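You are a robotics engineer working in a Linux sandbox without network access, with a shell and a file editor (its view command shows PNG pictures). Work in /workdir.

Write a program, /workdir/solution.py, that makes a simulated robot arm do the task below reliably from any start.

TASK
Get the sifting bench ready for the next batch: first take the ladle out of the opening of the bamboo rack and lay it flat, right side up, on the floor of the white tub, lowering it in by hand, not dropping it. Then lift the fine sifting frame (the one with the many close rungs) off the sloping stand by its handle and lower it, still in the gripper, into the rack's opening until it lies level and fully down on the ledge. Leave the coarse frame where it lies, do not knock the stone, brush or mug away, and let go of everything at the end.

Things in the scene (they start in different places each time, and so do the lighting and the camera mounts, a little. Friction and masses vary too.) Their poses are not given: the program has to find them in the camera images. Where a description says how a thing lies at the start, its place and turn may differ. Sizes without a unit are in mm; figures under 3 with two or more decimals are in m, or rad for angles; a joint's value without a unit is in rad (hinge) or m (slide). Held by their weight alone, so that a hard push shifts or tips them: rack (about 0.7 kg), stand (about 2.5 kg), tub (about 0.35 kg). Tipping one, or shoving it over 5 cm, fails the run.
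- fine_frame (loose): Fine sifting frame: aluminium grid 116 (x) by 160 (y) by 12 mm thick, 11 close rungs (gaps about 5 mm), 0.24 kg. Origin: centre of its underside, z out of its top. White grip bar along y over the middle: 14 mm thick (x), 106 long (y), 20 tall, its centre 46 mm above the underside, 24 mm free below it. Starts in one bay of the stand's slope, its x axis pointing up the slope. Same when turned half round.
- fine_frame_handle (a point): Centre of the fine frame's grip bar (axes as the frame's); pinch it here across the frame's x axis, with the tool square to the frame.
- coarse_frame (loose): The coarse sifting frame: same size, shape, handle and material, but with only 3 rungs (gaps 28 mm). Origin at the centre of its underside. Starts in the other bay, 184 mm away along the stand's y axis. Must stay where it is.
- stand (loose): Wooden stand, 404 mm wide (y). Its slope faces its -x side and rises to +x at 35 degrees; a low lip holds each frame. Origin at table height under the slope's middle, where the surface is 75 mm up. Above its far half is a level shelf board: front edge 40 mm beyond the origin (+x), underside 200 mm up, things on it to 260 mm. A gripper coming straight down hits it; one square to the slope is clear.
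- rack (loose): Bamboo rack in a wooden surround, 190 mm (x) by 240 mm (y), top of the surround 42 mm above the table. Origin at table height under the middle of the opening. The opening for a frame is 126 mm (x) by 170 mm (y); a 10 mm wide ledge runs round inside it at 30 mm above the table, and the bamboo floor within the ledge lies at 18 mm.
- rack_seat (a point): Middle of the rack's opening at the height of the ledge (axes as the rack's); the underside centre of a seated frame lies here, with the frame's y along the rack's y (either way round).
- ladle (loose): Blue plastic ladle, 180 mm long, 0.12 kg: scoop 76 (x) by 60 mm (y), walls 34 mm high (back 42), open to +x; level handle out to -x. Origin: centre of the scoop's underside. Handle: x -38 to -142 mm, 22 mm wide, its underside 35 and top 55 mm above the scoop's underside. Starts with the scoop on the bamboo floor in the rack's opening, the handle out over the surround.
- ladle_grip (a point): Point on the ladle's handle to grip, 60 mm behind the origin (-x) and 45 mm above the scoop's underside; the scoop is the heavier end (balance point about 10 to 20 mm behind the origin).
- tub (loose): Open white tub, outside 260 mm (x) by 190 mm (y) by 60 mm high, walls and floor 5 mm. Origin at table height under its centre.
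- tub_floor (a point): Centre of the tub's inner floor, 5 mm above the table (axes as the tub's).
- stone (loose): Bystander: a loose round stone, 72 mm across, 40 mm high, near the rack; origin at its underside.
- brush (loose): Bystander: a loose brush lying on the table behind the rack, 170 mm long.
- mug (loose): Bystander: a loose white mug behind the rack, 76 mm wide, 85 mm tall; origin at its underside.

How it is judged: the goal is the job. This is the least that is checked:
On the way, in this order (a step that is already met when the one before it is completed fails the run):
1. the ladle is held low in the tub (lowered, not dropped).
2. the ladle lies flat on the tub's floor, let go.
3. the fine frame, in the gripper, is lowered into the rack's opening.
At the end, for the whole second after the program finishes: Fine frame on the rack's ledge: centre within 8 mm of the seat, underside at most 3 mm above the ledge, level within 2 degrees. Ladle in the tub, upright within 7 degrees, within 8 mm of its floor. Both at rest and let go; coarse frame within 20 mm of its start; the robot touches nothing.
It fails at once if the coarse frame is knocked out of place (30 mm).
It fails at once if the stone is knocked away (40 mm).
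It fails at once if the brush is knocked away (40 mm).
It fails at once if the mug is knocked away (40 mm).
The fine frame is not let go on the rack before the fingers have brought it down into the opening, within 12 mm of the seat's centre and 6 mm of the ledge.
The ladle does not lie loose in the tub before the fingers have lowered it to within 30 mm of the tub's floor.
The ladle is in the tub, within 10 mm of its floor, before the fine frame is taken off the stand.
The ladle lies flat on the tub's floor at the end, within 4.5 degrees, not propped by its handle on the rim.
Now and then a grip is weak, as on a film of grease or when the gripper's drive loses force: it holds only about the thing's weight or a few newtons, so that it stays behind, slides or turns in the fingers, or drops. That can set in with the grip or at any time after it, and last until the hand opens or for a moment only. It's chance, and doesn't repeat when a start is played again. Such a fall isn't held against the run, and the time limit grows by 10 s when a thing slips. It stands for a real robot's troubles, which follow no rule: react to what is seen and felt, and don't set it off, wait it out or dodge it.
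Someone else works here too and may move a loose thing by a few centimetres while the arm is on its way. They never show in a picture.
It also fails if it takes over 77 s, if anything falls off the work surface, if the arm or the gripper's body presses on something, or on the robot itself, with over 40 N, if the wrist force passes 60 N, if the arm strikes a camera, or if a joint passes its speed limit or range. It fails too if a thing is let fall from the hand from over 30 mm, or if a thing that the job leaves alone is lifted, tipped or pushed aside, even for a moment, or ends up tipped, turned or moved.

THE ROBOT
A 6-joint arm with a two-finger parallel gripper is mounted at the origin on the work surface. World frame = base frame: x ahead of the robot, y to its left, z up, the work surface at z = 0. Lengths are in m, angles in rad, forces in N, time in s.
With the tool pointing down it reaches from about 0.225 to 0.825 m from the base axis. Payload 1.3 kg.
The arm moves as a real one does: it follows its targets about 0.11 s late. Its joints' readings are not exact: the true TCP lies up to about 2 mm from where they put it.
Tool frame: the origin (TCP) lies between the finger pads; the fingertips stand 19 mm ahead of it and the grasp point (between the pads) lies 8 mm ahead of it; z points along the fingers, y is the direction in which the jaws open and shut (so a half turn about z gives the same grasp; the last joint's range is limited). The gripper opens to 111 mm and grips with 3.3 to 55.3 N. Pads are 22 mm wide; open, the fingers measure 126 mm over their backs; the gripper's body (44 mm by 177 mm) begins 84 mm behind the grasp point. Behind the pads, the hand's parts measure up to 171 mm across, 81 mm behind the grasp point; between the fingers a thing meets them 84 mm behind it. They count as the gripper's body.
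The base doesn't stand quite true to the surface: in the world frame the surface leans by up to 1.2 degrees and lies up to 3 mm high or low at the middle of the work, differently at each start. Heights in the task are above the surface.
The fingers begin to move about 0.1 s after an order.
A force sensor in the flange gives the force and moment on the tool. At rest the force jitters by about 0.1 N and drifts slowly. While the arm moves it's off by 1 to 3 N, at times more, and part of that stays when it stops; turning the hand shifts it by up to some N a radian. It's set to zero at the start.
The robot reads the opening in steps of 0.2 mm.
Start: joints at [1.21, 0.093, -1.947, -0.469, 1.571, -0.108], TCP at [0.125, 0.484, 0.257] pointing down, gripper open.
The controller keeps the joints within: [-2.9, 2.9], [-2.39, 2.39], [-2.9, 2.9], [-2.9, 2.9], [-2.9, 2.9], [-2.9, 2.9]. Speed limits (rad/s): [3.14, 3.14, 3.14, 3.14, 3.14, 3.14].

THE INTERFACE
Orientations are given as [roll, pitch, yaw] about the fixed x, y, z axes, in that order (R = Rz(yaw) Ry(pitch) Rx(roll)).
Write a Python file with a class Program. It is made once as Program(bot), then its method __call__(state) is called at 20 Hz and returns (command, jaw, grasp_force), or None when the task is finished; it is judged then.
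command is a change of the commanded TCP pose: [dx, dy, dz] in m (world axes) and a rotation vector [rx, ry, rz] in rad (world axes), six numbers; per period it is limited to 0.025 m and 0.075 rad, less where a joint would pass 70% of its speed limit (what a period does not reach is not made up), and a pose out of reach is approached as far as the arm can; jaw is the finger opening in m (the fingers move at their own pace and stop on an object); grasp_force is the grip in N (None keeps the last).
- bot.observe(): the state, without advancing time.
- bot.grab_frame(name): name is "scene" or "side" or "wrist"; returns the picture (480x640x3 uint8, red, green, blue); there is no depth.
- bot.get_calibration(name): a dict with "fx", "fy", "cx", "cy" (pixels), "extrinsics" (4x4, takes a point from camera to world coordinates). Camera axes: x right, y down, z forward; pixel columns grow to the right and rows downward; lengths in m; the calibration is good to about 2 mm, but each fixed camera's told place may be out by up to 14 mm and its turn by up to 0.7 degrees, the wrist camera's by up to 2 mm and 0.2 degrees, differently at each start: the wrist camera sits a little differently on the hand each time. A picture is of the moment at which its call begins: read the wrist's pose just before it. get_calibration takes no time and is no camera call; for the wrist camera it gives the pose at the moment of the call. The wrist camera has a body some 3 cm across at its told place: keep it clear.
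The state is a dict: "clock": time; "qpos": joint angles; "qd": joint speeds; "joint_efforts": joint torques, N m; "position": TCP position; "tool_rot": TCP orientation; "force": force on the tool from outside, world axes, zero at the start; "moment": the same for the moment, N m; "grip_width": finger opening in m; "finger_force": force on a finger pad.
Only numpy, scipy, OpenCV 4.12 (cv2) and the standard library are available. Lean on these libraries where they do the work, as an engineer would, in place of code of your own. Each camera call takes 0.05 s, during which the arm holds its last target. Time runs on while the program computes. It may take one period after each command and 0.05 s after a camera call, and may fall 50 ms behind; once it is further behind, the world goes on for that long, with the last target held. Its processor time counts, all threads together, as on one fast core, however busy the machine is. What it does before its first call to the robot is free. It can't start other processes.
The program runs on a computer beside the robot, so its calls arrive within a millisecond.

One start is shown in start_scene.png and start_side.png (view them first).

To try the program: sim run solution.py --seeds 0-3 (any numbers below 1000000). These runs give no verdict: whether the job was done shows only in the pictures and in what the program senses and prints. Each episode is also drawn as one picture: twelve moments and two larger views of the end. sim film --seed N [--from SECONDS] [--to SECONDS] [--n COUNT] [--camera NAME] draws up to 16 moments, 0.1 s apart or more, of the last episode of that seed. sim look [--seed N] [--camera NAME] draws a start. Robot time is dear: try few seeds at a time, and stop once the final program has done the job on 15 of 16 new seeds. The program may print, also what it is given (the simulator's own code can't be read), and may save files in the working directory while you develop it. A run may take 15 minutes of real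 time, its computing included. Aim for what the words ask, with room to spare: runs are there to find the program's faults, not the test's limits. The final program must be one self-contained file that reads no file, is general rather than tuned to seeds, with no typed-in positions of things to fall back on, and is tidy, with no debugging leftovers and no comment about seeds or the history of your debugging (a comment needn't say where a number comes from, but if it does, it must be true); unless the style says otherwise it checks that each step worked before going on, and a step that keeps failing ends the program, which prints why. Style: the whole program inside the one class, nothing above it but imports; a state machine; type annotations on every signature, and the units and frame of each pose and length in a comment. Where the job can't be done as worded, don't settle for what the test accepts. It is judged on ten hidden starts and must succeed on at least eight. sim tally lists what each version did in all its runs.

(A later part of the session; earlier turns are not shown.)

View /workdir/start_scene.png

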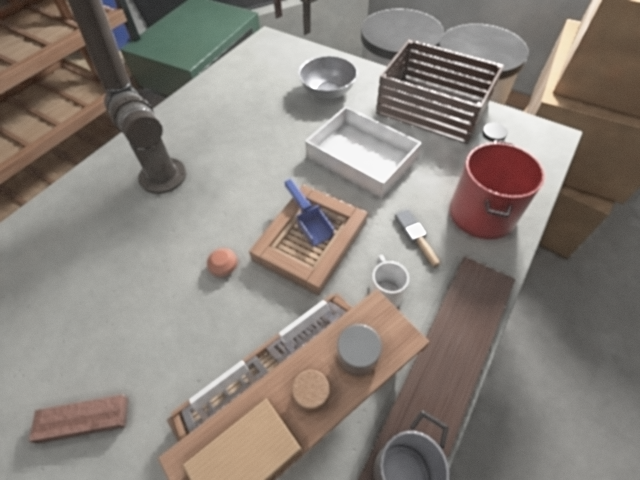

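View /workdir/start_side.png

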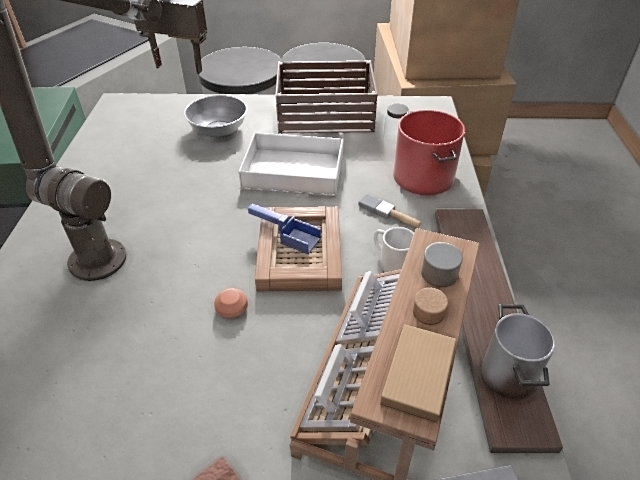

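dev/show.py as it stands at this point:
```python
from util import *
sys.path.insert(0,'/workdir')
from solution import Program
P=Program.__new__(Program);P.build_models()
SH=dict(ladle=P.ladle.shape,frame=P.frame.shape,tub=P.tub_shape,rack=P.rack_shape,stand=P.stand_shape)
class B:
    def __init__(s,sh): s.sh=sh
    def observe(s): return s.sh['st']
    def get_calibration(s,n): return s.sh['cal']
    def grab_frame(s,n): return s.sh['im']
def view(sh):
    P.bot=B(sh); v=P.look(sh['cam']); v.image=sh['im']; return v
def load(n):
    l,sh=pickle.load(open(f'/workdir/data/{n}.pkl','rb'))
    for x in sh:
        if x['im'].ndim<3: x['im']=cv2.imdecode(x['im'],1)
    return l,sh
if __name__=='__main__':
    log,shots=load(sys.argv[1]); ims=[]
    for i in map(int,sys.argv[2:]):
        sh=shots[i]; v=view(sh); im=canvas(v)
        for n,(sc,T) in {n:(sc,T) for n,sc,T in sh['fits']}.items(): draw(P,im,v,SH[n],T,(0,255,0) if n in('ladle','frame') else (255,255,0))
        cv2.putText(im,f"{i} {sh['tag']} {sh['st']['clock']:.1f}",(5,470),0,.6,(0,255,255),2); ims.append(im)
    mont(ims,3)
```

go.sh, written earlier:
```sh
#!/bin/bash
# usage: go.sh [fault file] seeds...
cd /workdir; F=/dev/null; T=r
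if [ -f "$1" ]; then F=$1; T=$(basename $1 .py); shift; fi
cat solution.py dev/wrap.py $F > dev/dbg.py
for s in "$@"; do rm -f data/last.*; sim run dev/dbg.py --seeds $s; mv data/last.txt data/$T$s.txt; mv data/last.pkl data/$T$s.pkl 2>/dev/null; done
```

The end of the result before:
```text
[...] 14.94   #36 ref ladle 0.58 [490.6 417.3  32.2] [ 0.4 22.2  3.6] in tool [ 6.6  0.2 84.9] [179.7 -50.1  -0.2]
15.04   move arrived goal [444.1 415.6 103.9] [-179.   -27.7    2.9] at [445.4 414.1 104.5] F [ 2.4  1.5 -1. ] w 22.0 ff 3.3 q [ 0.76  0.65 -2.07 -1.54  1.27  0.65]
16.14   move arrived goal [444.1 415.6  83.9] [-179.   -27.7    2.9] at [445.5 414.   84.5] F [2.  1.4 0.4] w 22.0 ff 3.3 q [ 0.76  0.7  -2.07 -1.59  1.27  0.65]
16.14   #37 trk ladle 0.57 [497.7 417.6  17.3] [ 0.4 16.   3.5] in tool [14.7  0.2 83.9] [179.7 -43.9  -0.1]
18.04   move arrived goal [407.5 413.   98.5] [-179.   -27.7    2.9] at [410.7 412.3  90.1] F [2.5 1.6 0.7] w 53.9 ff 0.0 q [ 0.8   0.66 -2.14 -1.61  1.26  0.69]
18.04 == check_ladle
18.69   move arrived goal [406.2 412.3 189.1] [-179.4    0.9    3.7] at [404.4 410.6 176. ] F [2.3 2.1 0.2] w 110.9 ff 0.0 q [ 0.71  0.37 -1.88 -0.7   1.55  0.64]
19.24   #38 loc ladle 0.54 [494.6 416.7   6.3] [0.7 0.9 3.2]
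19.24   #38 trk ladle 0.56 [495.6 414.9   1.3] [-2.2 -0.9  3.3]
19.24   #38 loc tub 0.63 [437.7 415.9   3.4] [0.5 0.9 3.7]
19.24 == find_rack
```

```bash
cd /workdir; cat > dev/fc.py <<'E'

# dev only: the ladle pivots, then drops; stop after the ladle
Dbg=Program
class Program(Dbg):
    MAX_VISITS=4
    def fault(s,r):
        t=s.state['clock']-s.t0
        if s.cur=='find_rack': return None
        if not hasattr(s,'tt'):
            if s.cur=='find_ladle':
                rng=np.random.default_rng(int(s.tub[0,3]*1e6)); s.tt=rng.uniform(0,.5); s.dur=rng.uniform(.7,2.); s.say(f'{s.tt} {s.dur}'); s.on=None
            return r
        if s.cur=='carry_ladle' and s.on is None and t>s.tt: s.on=s.state['clock']
        if s.on and r[1]==0 and s.vis['pick_ladle']==1:
            u=s.state['clock']-s.on
            return r[0],(0.0225 if s.dur<u<s.dur+.4 else 0.),3.3
        return r
E
dev/go.sh dev/fc.py 11 12 13 14 | grep -v '^1 run'; for s in 11 12 13 14; do grep -A4 '!! the ladle has slipped' data/fc$s.txt | cut -c1-150; done
```

```text
seed 11: ran (27.17 s, 2.12 s of it while the program computed)
  peaks (forces smoothed over 0.04 s; joint_speed as a share of its limit): {'wrist_N': 6.12, 'joint_speed': 0.44}
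  printed:
    11.2 s: the ladle has slipped out of the fingers; going on with find_ladle.
seed 11 drawn, picture: /workdir/pics/film_38_11.png
seed 12: ran (29.15 s, 2.0 s of it while the program computed)
  peaks (forces smoothed over 0.04 s; joint_speed as a share of its limit): {'wrist_N': 5.27, 'joint_speed': 0.42}
  printed:
    12.2 s: the ladle has slipped out of the fingers; going on with find_ladle.
    13.6 s: the ladle is not where it was expected; going on with find_ladle.
seed 12 drawn, picture: /workdir/pics/film_39_12.png
seed 13: ran (27.18 s, 2.33 s of it while the program computed)
  peaks (forces smoothed over 0.04 s; joint_speed as a share of its limit): {'wrist_N': 6.22, 'joint_speed': 0.36}; upsets: ['tub was moved 32 mm at 9.3 s']
  printed:
    10.4 s: the ladle has slipped out of the fingers; going on with find_ladle.
    19.4 s: the ladle is not over the middle of the tub; going on with carry_ladle.
seed 13 drawn, picture: /workdir/pics/film_40_13.png
seed 14: ran (27.24 s, 2.39 s of it while the program computed)
  peaks (forces smoothed over 0.04 s; joint_speed as a share of its limit): {'wrist_N': 6.01, 'joint_speed': 0.38}
  printed:
    11.7 s: the ladle has slipped out of the fingers; going on with find_ladle.
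seed 14 drawn, picture: /workdir/pics/film_41_14.png
11.24 !! the ladle has slipped out of the fingers
11.24 == find_ladle
12.24   move arrived goal [463.7 292.7 230. ] [180.    0.   32.3] at [464.6 292.7 222.7] F [-1.3  0.5 -0.5] w 110.9 ff 0.0 q [ 0.47  0.25 -1.88 -0.56 
12.54   #22 fit ladle 0.57 [501.9 333.6  -7.2] [ -0.3   0.1 -11.1]
12.54 == pick_ladle
12.20 !! the ladle has slipped out of the fingers
12.20 == find_ladle
13.25   move arrived goal [399.8 394.5 230. ] [180.    0.   44.6] at [405.2 393.8 231.9] F [0.1 0.3 0.3] w 110.9 ff 0.0 q [ 0.68  0.27 -1.81 -0.51  1.
13.55 !! the ladle is not where it was expected
13.55 == find_ladle
10.43 !! the ladle has slipped out of the fingers
10.43 == find_ladle
10.88   move arrived goal [533.1 285.1 230. ] [180.    0.   28.1] at [527.7 289.3 224.8] F [1.7 2.5 1.1] w 49.3 ff 0.0 q [ 0.41  0.36 -1.72 -0.53  1.5
11.18   #21 fit ladle 0.49 [539.1 279.3  12.5] [-5.2  2.9  2.6]
11.18 == pick_ladle
11.73 !! the ladle has slipped out of the fingers
11.73 == find_ladle
12.43   move arrived goal [449.1 248.5 230. ] [180.   0.  29.] at [450.8 247.8 226.8] F [ 1.1 -0.8 -1.1] w 88.9 ff 0.0 q [ 0.41  0.16 -1.97 -0.58  1.5
12.73   #22 fit ladle 0.53 [474.1 224.8  -5. ] [-4.1 -0.5 12.5]
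12.73 == pick_ladle
```

```bash
cd /workdir; dev/go.sh 20 21 22 23 24 25 26 27 | grep -v -e '^1 run' -e printed -e drawn; cat > dev/sum.py <<'E'
from show import *
import collections
for n in sys.argv[1:]:
    log,shots=load(n); d=collections.defaultdict(list)
    for sh in shots:
        for k,(sc,T) in {f[0]:f[1:] for f in sh['fits']}.items(): d[k].append(sc)
    F={f[0]:f[2] for f in shots[-1]['fits']}
    L=[sh for sh in shots if sh['tag']=='check_ladle']; G={f[0]:f[2] for f in L[-1]['fits'][::-1]} if L else {}
    fin=[l.split()[-1] for l in open(f'data/{n}.txt') if 'fineness' in l]
    print(n,{k:round(min(v),2) for k,v in d.items()},fin,'frame',fmt(np.linalg.inv(F['rack'])@F['frame']) if 'rack' in F else None,'ladle',fmt(np.linalg.inv(G['tub'])@G['ladle']) if G else None)
E
python3 dev/sum.py r2{0..7}
```

```text
seed 20: ran (37.58 s, 2.48 s of it while the program computed)
  peaks (forces smoothed over 0.04 s; joint_speed as a share of its limit): {'wrist_N': 6.87, 'joint_speed': 0.66}; upsets: ['tub was moved 26 mm at 10.6 s']
    12.1 s: the ladle is not over the middle of the tub; going on with carry_ladle.
    Done after 35.9 s.
seed 21: ran (42.41 s, 2.76 s of it while the program computed)
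  peaks (forces smoothed over 0.04 s; joint_speed as a share of its limit): {'wrist_N': 7.37, 'joint_speed': 0.67}
    9.6 s: the ladle did not come away firmly held and was put back; going on with find_ladle.
    Done after 40.7 s.
seed 22: ran (42.0 s, 2.9 s of it while the program computed)
  peaks (forces smoothed over 0.04 s; joint_speed as a share of its limit): {'wrist_N': 8.06, 'joint_speed': 0.65}
    26.7 s: the fine frame did not come away firmly held and was put back; going on with find_frame.
    Done after 40.3 s.
seed 23: ran (37.29 s, 2.44 s of it while the program computed)
  peaks (forces smoothed over 0.04 s; joint_speed as a share of its limit): {'wrist_N': 7.08, 'joint_speed': 0.68}; upsets: ['tub was moved 27 mm at 9.7 s']
    11.4 s: the ladle is not over the middle of the tub; going on with carry_ladle.
    12.2 s: the ladle is not over the middle of the tub; going on with carry_ladle.
    Done after 35.6 s.
seed 24: ran (37.0 s, 2.45 s of it while the program computed)
  peaks (forces smoothed over 0.04 s; joint_speed as a share of its limit): {'wrist_N': 8.27, 'joint_speed': 0.68}; upsets: ['tub was moved 35 mm at 4.7 s']
    11.6 s: the ladle is not over the middle of the tub; going on with carry_ladle.
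    Done after 35.3 s.
seed 25: ran (50.88 s, 3.48 s of it while the program computed)
  peaks (forces smoothed over 0.04 s; joint_speed as a share of its limit): {'wrist_N': 9.21, 'joint_speed': 0.64}
    10.9 s: the ladle is not over the middle of the tub; going on with carry_ladle.
    32.8 s: the frame does not lie on the ledge; going on with find_frame.
    43.1 s: the frame did not go down onto the ledge; going on with carry_frame.
    Done after 49.2 s.
seed 26: ran (36.43 s, 2.33 s of it while the program computed)
  peaks (forces smoothed over 0.04 s; joint_speed as a share of its limit): {'wrist_N': 7.68, 'joint_speed': 0.65}
    Done after 34.8 s.
seed 27: ran (36.61 s, 2.21 s of it while the program computed)
  peaks (forces smoothed over 0.04 s; joint_speed as a share of its limit): {'wrist_N': 9.74, 'joint_speed': 0.68}; upsets: ['tub was moved 32 mm at 2.5 s']
    11.9 s: the ladle is not over the middle of the tub; going on with carry_ladle.
    Done after 35.0 s.
r20 {'tub': 0.41, 'stand': 0.46, 'ladle': 0.56, 'rack': 0.56, 'frame': 0.63} ['0.87', '0.16'] frame [ 3.4 -1.5 31.9] [0.4 0.1 0.1] ladle [51.9  3.2  3.3] [ 0.4  0.2 -0.4]
r21 {'tub': 0.48, 'stand': 0.48, 'ladle': 0.51, 'rack': 0.54, 'frame': 0.63} ['0.86', '0.23'] frame [ 2.5  1.3 32.5] [0.2 0.6 0.4] ladle [53.4  0.3  0.8] [-0.2 -0.4 -0.4]
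r22 {'tub': 0.41, 'stand': 0.49, 'ladle': 0.55, 'rack': 0.51, 'frame': 0.39} ['0.85', '0.35', '0.78'] frame [ 2.9 -0.1 33.6] [1.9 0.2 0. ] ladle [54.7 -0.9  3.5] [-0.5 -0.4 -0.5]
r23 {'tub': 0.39, 'stand': 0.46, 'ladle': 0.56, 'rack': 0.61, 'frame': 0.65} ['0.86', '0.27'] frame [ 3.1 -1.5 31.9] [ 0.2  0.1 -0.2] ladle [54.4 -0.6  2.9] [-0.5 -0.3 -0.8]
r24 {'tub': 0.45, 'stand': 0.38, 'ladle': 0.52, 'rack': 0.64, 'frame': 0.66} ['0.86', '0.13'] frame [ 3.2  0.7 31.9] [0.2 0.3 0.2] ladle [52.3  2.1  3.1] [-0.7  0.2  0.1]
r25 {'tub': 0.46, 'stand': 0.43, 'ladle': 0.54, 'rack': 0.54, 'frame': 0.57} ['0.30', '0.87', '0.84'] frame [ 1.   1.2 34.8] [ 0.7 -1.  -0.6] ladle [52.3  0.6  3.1] [-0.1  0.1 -0.4]
r26 {'tub': 0.4, 'stand': 0.45, 'ladle': 0.55, 'rack': 0.48, 'frame': 0.63} ['0.22', '0.88'] frame [ 1.9  0.6 34.2] [1.7 0.1 0.6] ladle [54.7 -0.1  2.8] [ 0.2  0.  -0.4]
r27 {'tub': 0.42, 'stand': 0.46, 'ladle': 0.55, 'rack': 0.48, 'frame': 0.59} ['0.89', '0.17'] frame [ 3.  -0.4 31.3] [-0.2  0.  -0.2] ladle [52.7  1.1  4.5] [-0.5 -0.  -1.2]
```

```bash
cd /workdir; awk '$1>27 && $1<50' data/r25.txt | grep -v 'ref frame' | cut -c1-170; echo; awk '$1>22.5 && $1<28' data/r22.txt | cut -c1-170; echo;  awk '$1>6 && $1<10' data/r21.txt | cut -c1-170; echo; grep 'loc tub' data/r23.txt
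```

```text
27.63   move arrived goal [488.1  84.3 161.1] [-178.2   -0.1   86.8] at [486.2  87.2 163.7] F [-0.7  1.3 -2.2] w 13.7 ff 45.0 q [ 0.06  0.23 -2.1  -0.73  1.59 -1.46]
27.93   #46 trk frame 0.63 [486.5  83.1 112.2] [-2.   1.6 -2.9] in tool [-1.9 -0.1 49.1] [178.2   0.1  90. ]
27.93   #46 loc rack 0.69 [486.6  82.1  -2.2] [-0.4  1.4 -3.1]
27.93 == seat_frame
29.09   move arrived goal [488.9  82.8 100.9] [-178.5   -1.4   86.9] at [490.2  83.2 101.3] F [-0.5  0.4 -2.2] w 13.7 ff 45.0 q [ 0.05  0.37 -2.17 -0.95  1.6  -1.47]
29.39   #47 trk frame 0.70 [488.2  83.   51.7] [ 0.5  1.5 -3.1] in tool [-1.9 -0.1 49.2] [178.6   0.   89.8]
29.39   #47 loc rack 0.65 [487.1  82.2  -1.9] [-0.4  1.4 -3. ]
29.86   move arrived goal [489.2  83.3  93.3] [-178.6   -1.    86.8] at [489.   81.1  92.9] F [-0.  -0.3 -2.2] w 13.7 ff 45.0 q [ 0.05  0.39 -2.18 -0.98  1.59 -1.46]
30.61   move contact goal [489.2  83.3  70.3] [-178.6   -1.    86.8] at [491.2  83.6  81.5] F [-1.6 -0.2  7. ] w 13.7 ff 45.0 q [ 0.06  0.43 -2.19 -1.03  1.58 -1.46]
30.91   #48 trk frame 0.74 [490.   81.9  32.4] [-1.4  1.1 -3.4] in tool [-2.4 -0.2 49. ] [177.9  -0.2  89.9]
30.91   #48 loc rack 0.54 [487.1  82.1  -1.5] [-0.4  1.4 -3. ]
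32.08   move arrived goal [490.3  82.5 126.7] [-178.6   -1.    86.8] at [487.3  83.  118.8] F [-0.8 -0.3  0.5] w 46.1 ff 0.0 q [ 0.05  0.33 -2.16 -0.89  1.59 -1.46]
32.08 == check_frame
32.53   move arrived goal [493.   85.2 171.3] [-178.9    1.4   86.7] at [491.8  83.  164.3] F [-0.3 -0.3  1.2] w 94.7 ff 0.0 q [ 0.06  0.24 -2.09 -0.73  1.56 -1.44]
32.83   #49 loc frame 0.70 [489.3  82.6  32.3] [ 0.6  1.6 -3.5]
32.83   #49 loc rack 0.64 [486.8  82.6  -2.6] [-0.   1.9 -2.9]
32.83 !! the frame does not lie on the ledge
32.83 == find_frame
33.58   move arrived goal [492.7  55.4 211. ] [-178.4   -0.6   86.5] at [494.4  55.7 208.4] F [ 0.  -0.1  1.3] w 111.1 ff 0.0 q [ 0.    0.16 -2.03 -0.6   1.57 -1.5 ]
33.88   #50 loc frame 0.73 [489.4  82.7  31.1] [ 0.2  1.5 -3.4]
33.88   fineness 0.84
33.88 == pick_frame
34.68   move arrived goal [492.2  82.2 135.1] [-178.5   -0.2   86.6] at [496.4  74.7 147.5] F [-0.1  0.3  0.3] w 47.1 ff 0.0 q [ 0.04  0.28 -2.11 -0.8   1.58 -1.46]
34.98   #51 loc frame 0.72 [489.5  82.2  31.5] [-0.8  1.2 -3.4]
36.40   move arrived goal [490.6  82.8  80.5] [-178.8    0.8   86.6] at [489.3  83.1  78.1] F [-0.5 -0.3  0.3] w 46.1 ff 0.0 q [ 0.06  0.43 -2.18 -1.02  1.56 -1.45]
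36.55   #52 trk frame 0.72 [489.9  81.9  32.3] [-1.6  0.9 -3.4]
37.16   #53 trk frame 0.72 [488.4  81.8  32.4] [-1.6  1.2 -3.3] in tool [-0.2  0.1 46. ] [179.3   0.2  89.9]
37.81   move arrived goal [491.   83.1  98.5] [-178.8    0.8   86.6] at [486.7  82.9  90.9] F [-0.1  0.5 -2.1] w 13.7 ff 45.0 q [ 0.06  0.39 -2.17 -0.96  1.56 -1.45]
38.81   move arrived goal [492.7  84.  170.5] [-178.8    0.8   86.6] at [491.6  84.2 167. ] F [-0.2 -0.2 -1.7] w 13.7 ff 45.0 q [ 0.07  0.24 -2.08 -0.72  1.56 -1.44]
38.81 == carry_frame
39.06   move arrived goal [489.4  82.2 158.3] [-177.9   -0.6   86.9] at [492.2  85.8 166.8] F [ 0.2  0.1 -1. ] w 13.7 ff 45.0 q [ 0.06  0.24 -2.08 -0.73  1.58 -1.46]
39.36   #60 trk frame 0.63 [487.3  79.9 112.3] [-0.2  2.1 -3.3] in tool [ 0.1 -0.1 45.4] [179.5   0.1  90. ]
39.36   #60 loc rack 0.67 [486.4  82.4  -2.3] [-0.   1.9 -2.9]
39.36 == seat_frame
40.52   move arrived goal [489.1  81.8  97.1] [-178.    -0.5   87. ] at [488.   84.2  95.3] F [-0.3 -0.  -2.3] w 13.7 ff 45.0 q [ 0.06  0.39 -2.17 -0.94  1.59 -1.47]
40.82   #61 trk frame 0.73 [486.6  84.8  49.4] [-0.2  1.9 -2.5] in tool [-0.2  0.2 46. ] [179.    0.3  89.8]
40.82   #61 loc rack 0.72 [486.9  82.3  -1.9] [-0.   1.9 -2.9]
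41.23   move arrived goal [489.4  81.6  98. ] [-177.8   -0.9   86.9] at [486.9  83.6  94.3] F [-0.5 -0.4 -2.6] w 13.7 ff 45.0 q [ 0.05  0.39 -2.17 -0.94  1.59 -1.47]
41.53   #62 trk frame 0.71 [484.8  82.7  48.6] [ 0.4  2.7 -2.9] in tool [-0.2  0.1 46.1] [179.5   0.   89.9]
41.53   #62 loc rack 0.64 [486.9  82.2  -1.6] [-0.   1.9 -2.9]
41.95   move arrived goal [489.4  81.8  90.4] [-178.1   -0.5   87. ] at [493.1  80.5  97.7] F [-1.1  0.2 -2.8] w 13.7 ff 45.0 q [ 0.05  0.39 -2.17 -0.96  1.58 -1.47]
42.80   move contact goal [489.4  81.8  67.4] [-178.1   -0.5   87. ] at [492.9  81.8  78.2] F [-1.8 -1.2  4.4] w 13.7 ff 45.0 q [ 0.06  0.44 -2.18 -1.03  1.57 -1.46]
43.10   #63 trk frame 0.73 [489.5  82.4  33.7] [-0.7  1.3 -2.4] in tool [-0.5  0.3 45.8] [178.8   0.4  89.8]
43.10   #63 loc rack 0.59 [487.2  82.1  -1.6] [ 0.   1.9 -2.9]
43.10 !! the frame did not go down onto the ledge
43.10 == carry_frame
43.82   move arrived goal [489.4  81.8 159.2] [-178.1   -0.5   87. ] at [489.2  82.  153.3] F [-0.3  0.3 -1.3] w 13.7 ff 45.0 q [ 0.05  0.26 -2.11 -0.76  1.59 -1.47]
43.97   move arrived goal [489.7  81.6 159.2] [-177.7   -1.2   86.8] at [489.3  82.1 159.5] F [-0.3  0.3 -2.3] w 13.7 ff 45.0 q [ 0.05  0.24 -2.1  -0.74  1.59 -1.47]
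44.27   #64 trk frame 0.64 [489.8  81.8 115.4] [ 0.3  1.8 -3.2] in tool [-0.1  0.1 45.9] [179.1   0.3  89.9]
44.27   #64 loc rack 0.66 [486.4  82.3  -1.5] [ 0.   1.9 -2.9]
44.27 == seat_frame
45.38   move arrived goal [489.   81.5  98.3] [-177.8   -0.9   86.9] at [490.8  80.8 100.9] F [ 0.   0.3 -2. ] w 13.7 ff 45.0 q [ 0.05  0.38 -2.16 -0.94  1.59 -1.47]
45.67   #65 trk frame 0.71 [488.5  82.4  53.6] [ 0.4  1.9 -2.8] in tool [-0.2  0.  46.2] [179.4   0.1  89.9]
45.67   #65 loc rack 0.64 [486.9  82.2  -1.6] [ 0.   1.9 -2.9]
46.15   move arrived goal [489.4  81.8  90.6] [-178.    -0.6   86.9] at [488.7  81.8  90. ] F [-0.2  0.  -2.2] w 13.7 ff 45.0 q [ 0.05  0.4  -2.17 -0.97  1.58 -1.47]
46.95   move contact goal [489.4  81.8  67.6] [-178.    -0.6   86.9] at [492.3  83.   78.2] F [-1.9 -0.6 10.3] w 13.7 ff 45.0 q [ 0.06  0.44 -2.18 -1.02  1.58 -1.45]
47.25   #66 trk frame 0.73 [491.1  82.3  32.3] [-1.4  1.2 -3.3] in tool [-0.9  0.  45.9] [178.4   0.1  89.9]
47.25   #66 loc rack 0.57 [487.   82.1  -1.4] [ 0.   1.9 -2.9]
48.42   move arrived goal [490.9  81.2 123.2] [-178.    -0.6   86.9] at [488.1  81.6 115.4] F [-0.1  0.2  0.9] w 46.1 ff 0.0 q [ 0.05  0.34 -2.15 -0.88  1.58 -1.47]
48.42 == check_frame
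48.88   move arrived goal [494.3  85.4 171.3] [-178.8    1.4   86.7] at [493.1  83.9 163.9] F [0.5 0.7 1.1] w 94.7 ff 0.0 q [ 0.07  0.24 -2.08 -0.73  1.56 -1.45]
49.17   #67 loc frame 0.71 [489.1  83.5  32.1] [ 0.8  1.5 -3.4]
49.17   #67 loc rack 0.61 [486.5  82.5  -2.6] [ 0.2  2.5 -2.8]

22.62   #40 loc frame 0.67 [ 497.2 -407.1   77.1] [ -1.  -35.  -37.5]
23.92   move arrived goal [ 475.4 -389.2  117.2] [145.    0.8  51.9] at [ 476.4 -389.1  117.9] F [ 0.1 -0.1 -0.1] w 46.1 ff 0.0 q [-0.79  0.71 -2.14 -1.89  1.64 -1.69]
24.07   #41 trk frame 0.63 [ 496.7 -406.7   77.7] [ -1.  -34.6 -37.6]
24.62   #42 trk frame 0.64 [ 497.  -406.9   78.8] [ -0.6 -34.2 -37.7] in tool [-0.7  0.  47.6] [-179.8   -0.9   90.1]
24.82   #43 ref frame 0.64 [ 497.  -406.9   78.8] [ -0.5 -34.1 -37.7] in tool [-0.6  0.1 47.4] [-179.7   -1.    90.1]
25.07   #44 ref frame 0.67 [ 496.8 -406.6   77.6] [ -0.9 -34.4 -37.6] in tool [-1.2  0.8 54.3] [179.9  -0.4  90. ]
25.07   #44 trk frame 0.67 [ 496.8 -406.5   77.6] [ -0.9 -34.5 -37.6] in tool [-1.1  0.8 54.3] [179.9  -0.3  89.9]
25.07   #44 fit frame 0.39 [ 515.5 -405.7   60.9] [-36.8 -36.9 -37.2] in tool [11.2  3.  76. ] [144.3   2.1  89.7]
25.07   move slipped goal [ 467.4 -382.7  132. ] [145.    0.8  51.9] at [ 472.9 -385.7  121.6] F [-0.   0.3 -2.6] w 13.9 ff 22.2 q [-0.79  0.69 -2.15 -1.88  1.64 -1.68]
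25.67   move arrived goal [ 475.4 -389.2  117.2] [145.    0.8  51.9] at [ 475.7 -388.2  120.1] F [-1.9  1.5 -0. ] w 13.9 ff 22.2 q [-0.79  0.7  -2.14 -1.89  1.64 -1.69]
26.72   move arrived goal [ 455.4 -372.9  154.1] [145.    0.8  51.9] at [ 461.2 -376.4  148.8] F [0.7 0.  0.7] w 46.1 ff 0.0 q [-0.8   0.61 -2.2  -1.85  1.64 -1.69]
26.72 !! the fine frame did not come away firmly held and was put back
26.72 == find_frame
27.32   move arrived goal [ 402.7 -362.   225.4] [145.4   0.8  51.9] at [ 408.6 -363.9  221.6] F [ 0.8  0.  -0. ] w 110.1 ff 0.0 q [-0.86  0.33 -2.31 -1.67  1.67 -1.74]
27.62   #45 loc frame 0.70 [ 498.1 -406.3   76.1] [ -0.4 -34.7 -37.5]
27.62   fineness 0.78
27.62 == pick_frame

6.57   move arrived goal [466.7  94.6  68.9] [178.7  -0.1 -42.8] at [465.1  95.   67.9] F [-1.  -2.2 -0.4] w 53.9 ff 0.0 q [ 0.1   0.43 -2.26 -1.1   1.55  0.84]
6.72   #4 trk ladle 0.52 [510.3  53.   19.4] [ -1.2   0.3 -42.5]
7.27   #5 trk ladle 0.56 [509.7  52.1  19.2] [ -1.5   0.7 -41.4] in tool [61.6  0.4 48.9] [179.9  -0.8  -0.9]
7.47   #6 ref ladle 0.57 [509.4  51.6  19.5] [ -1.5   0.4 -41.8] in tool [61.7  1.4 48.6] [180.   -0.5  -0.2]
7.72   #7 ref ladle 0.55 [506.1  49.9  19.9] [ -1.9   0.7 -42.1] in tool [63.2  1.4 51. ] [-180.    -0.3   -0.2]
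7.97   #8 ref ladle 0.55 [505.7  50.2  19.5] [ -1.6   0.1 -43. ] in tool [60.8  1.3 65.1] [-179.9   -0.1   -0.2]
7.97   #8 trk ladle 0.55 [505.7  50.2  19.5] [ -1.6   0.1 -43. ] in tool [60.8  1.3 65.1] [-179.9   -0.1   -0.2]
7.97   #8 fit ladle 0.56 [505.8  50.2  19.4] [ -1.5   0.8 -43.1] in tool [60.9  1.2 65.3] [-179.7   -0.8   -0.1]
7.97   move slipped goal [466.7  94.6  92.3] [178.7  -0.1 -42.8] at [463.5  94.2  84.6] F [-0.9 -1.8 -1. ] w 22.0 ff 3.7 q [ 0.1   0.38 -2.25 -1.04  1.55  0.85]
8.55   move arrived goal [466.7  94.6  68.9] [178.7  -0.1 -42.8] at [467.9  94.9  71.8] F [-0.7 -1.8  0.1] w 22.0 ff 3.7 q [ 0.09  0.42 -2.26 -1.1   1.55  0.84]
9.60   move arrived goal [467.3  95.4 113.9] [178.7  -0.1 -42.8] at [462.3  94.1 101. ] F [-0.5 -2.4 -0.3] w 53.9 ff 0.0 q [ 0.09  0.33 -2.24 -0.97  1.55  0.84]
9.60 !! the ladle did not come away firmly held and was put back
9.60 == find_ladle

11.36   #22 loc tub 0.39 [484.2 370.3  -1.1] [-0.3  0.  -2.3]
12.16   #24 loc tub 0.60 [505.2 369.2  -1. ] [-0.8 -0.  -2.3]
12.97   #26 loc tub 0.60 [505.3 369.3  -0.7] [-1.   0.  -2.3]
18.23   #37 loc tub 0.70 [505.9 369.4  -0.2] [-0.8  0.1 -2.2]
```

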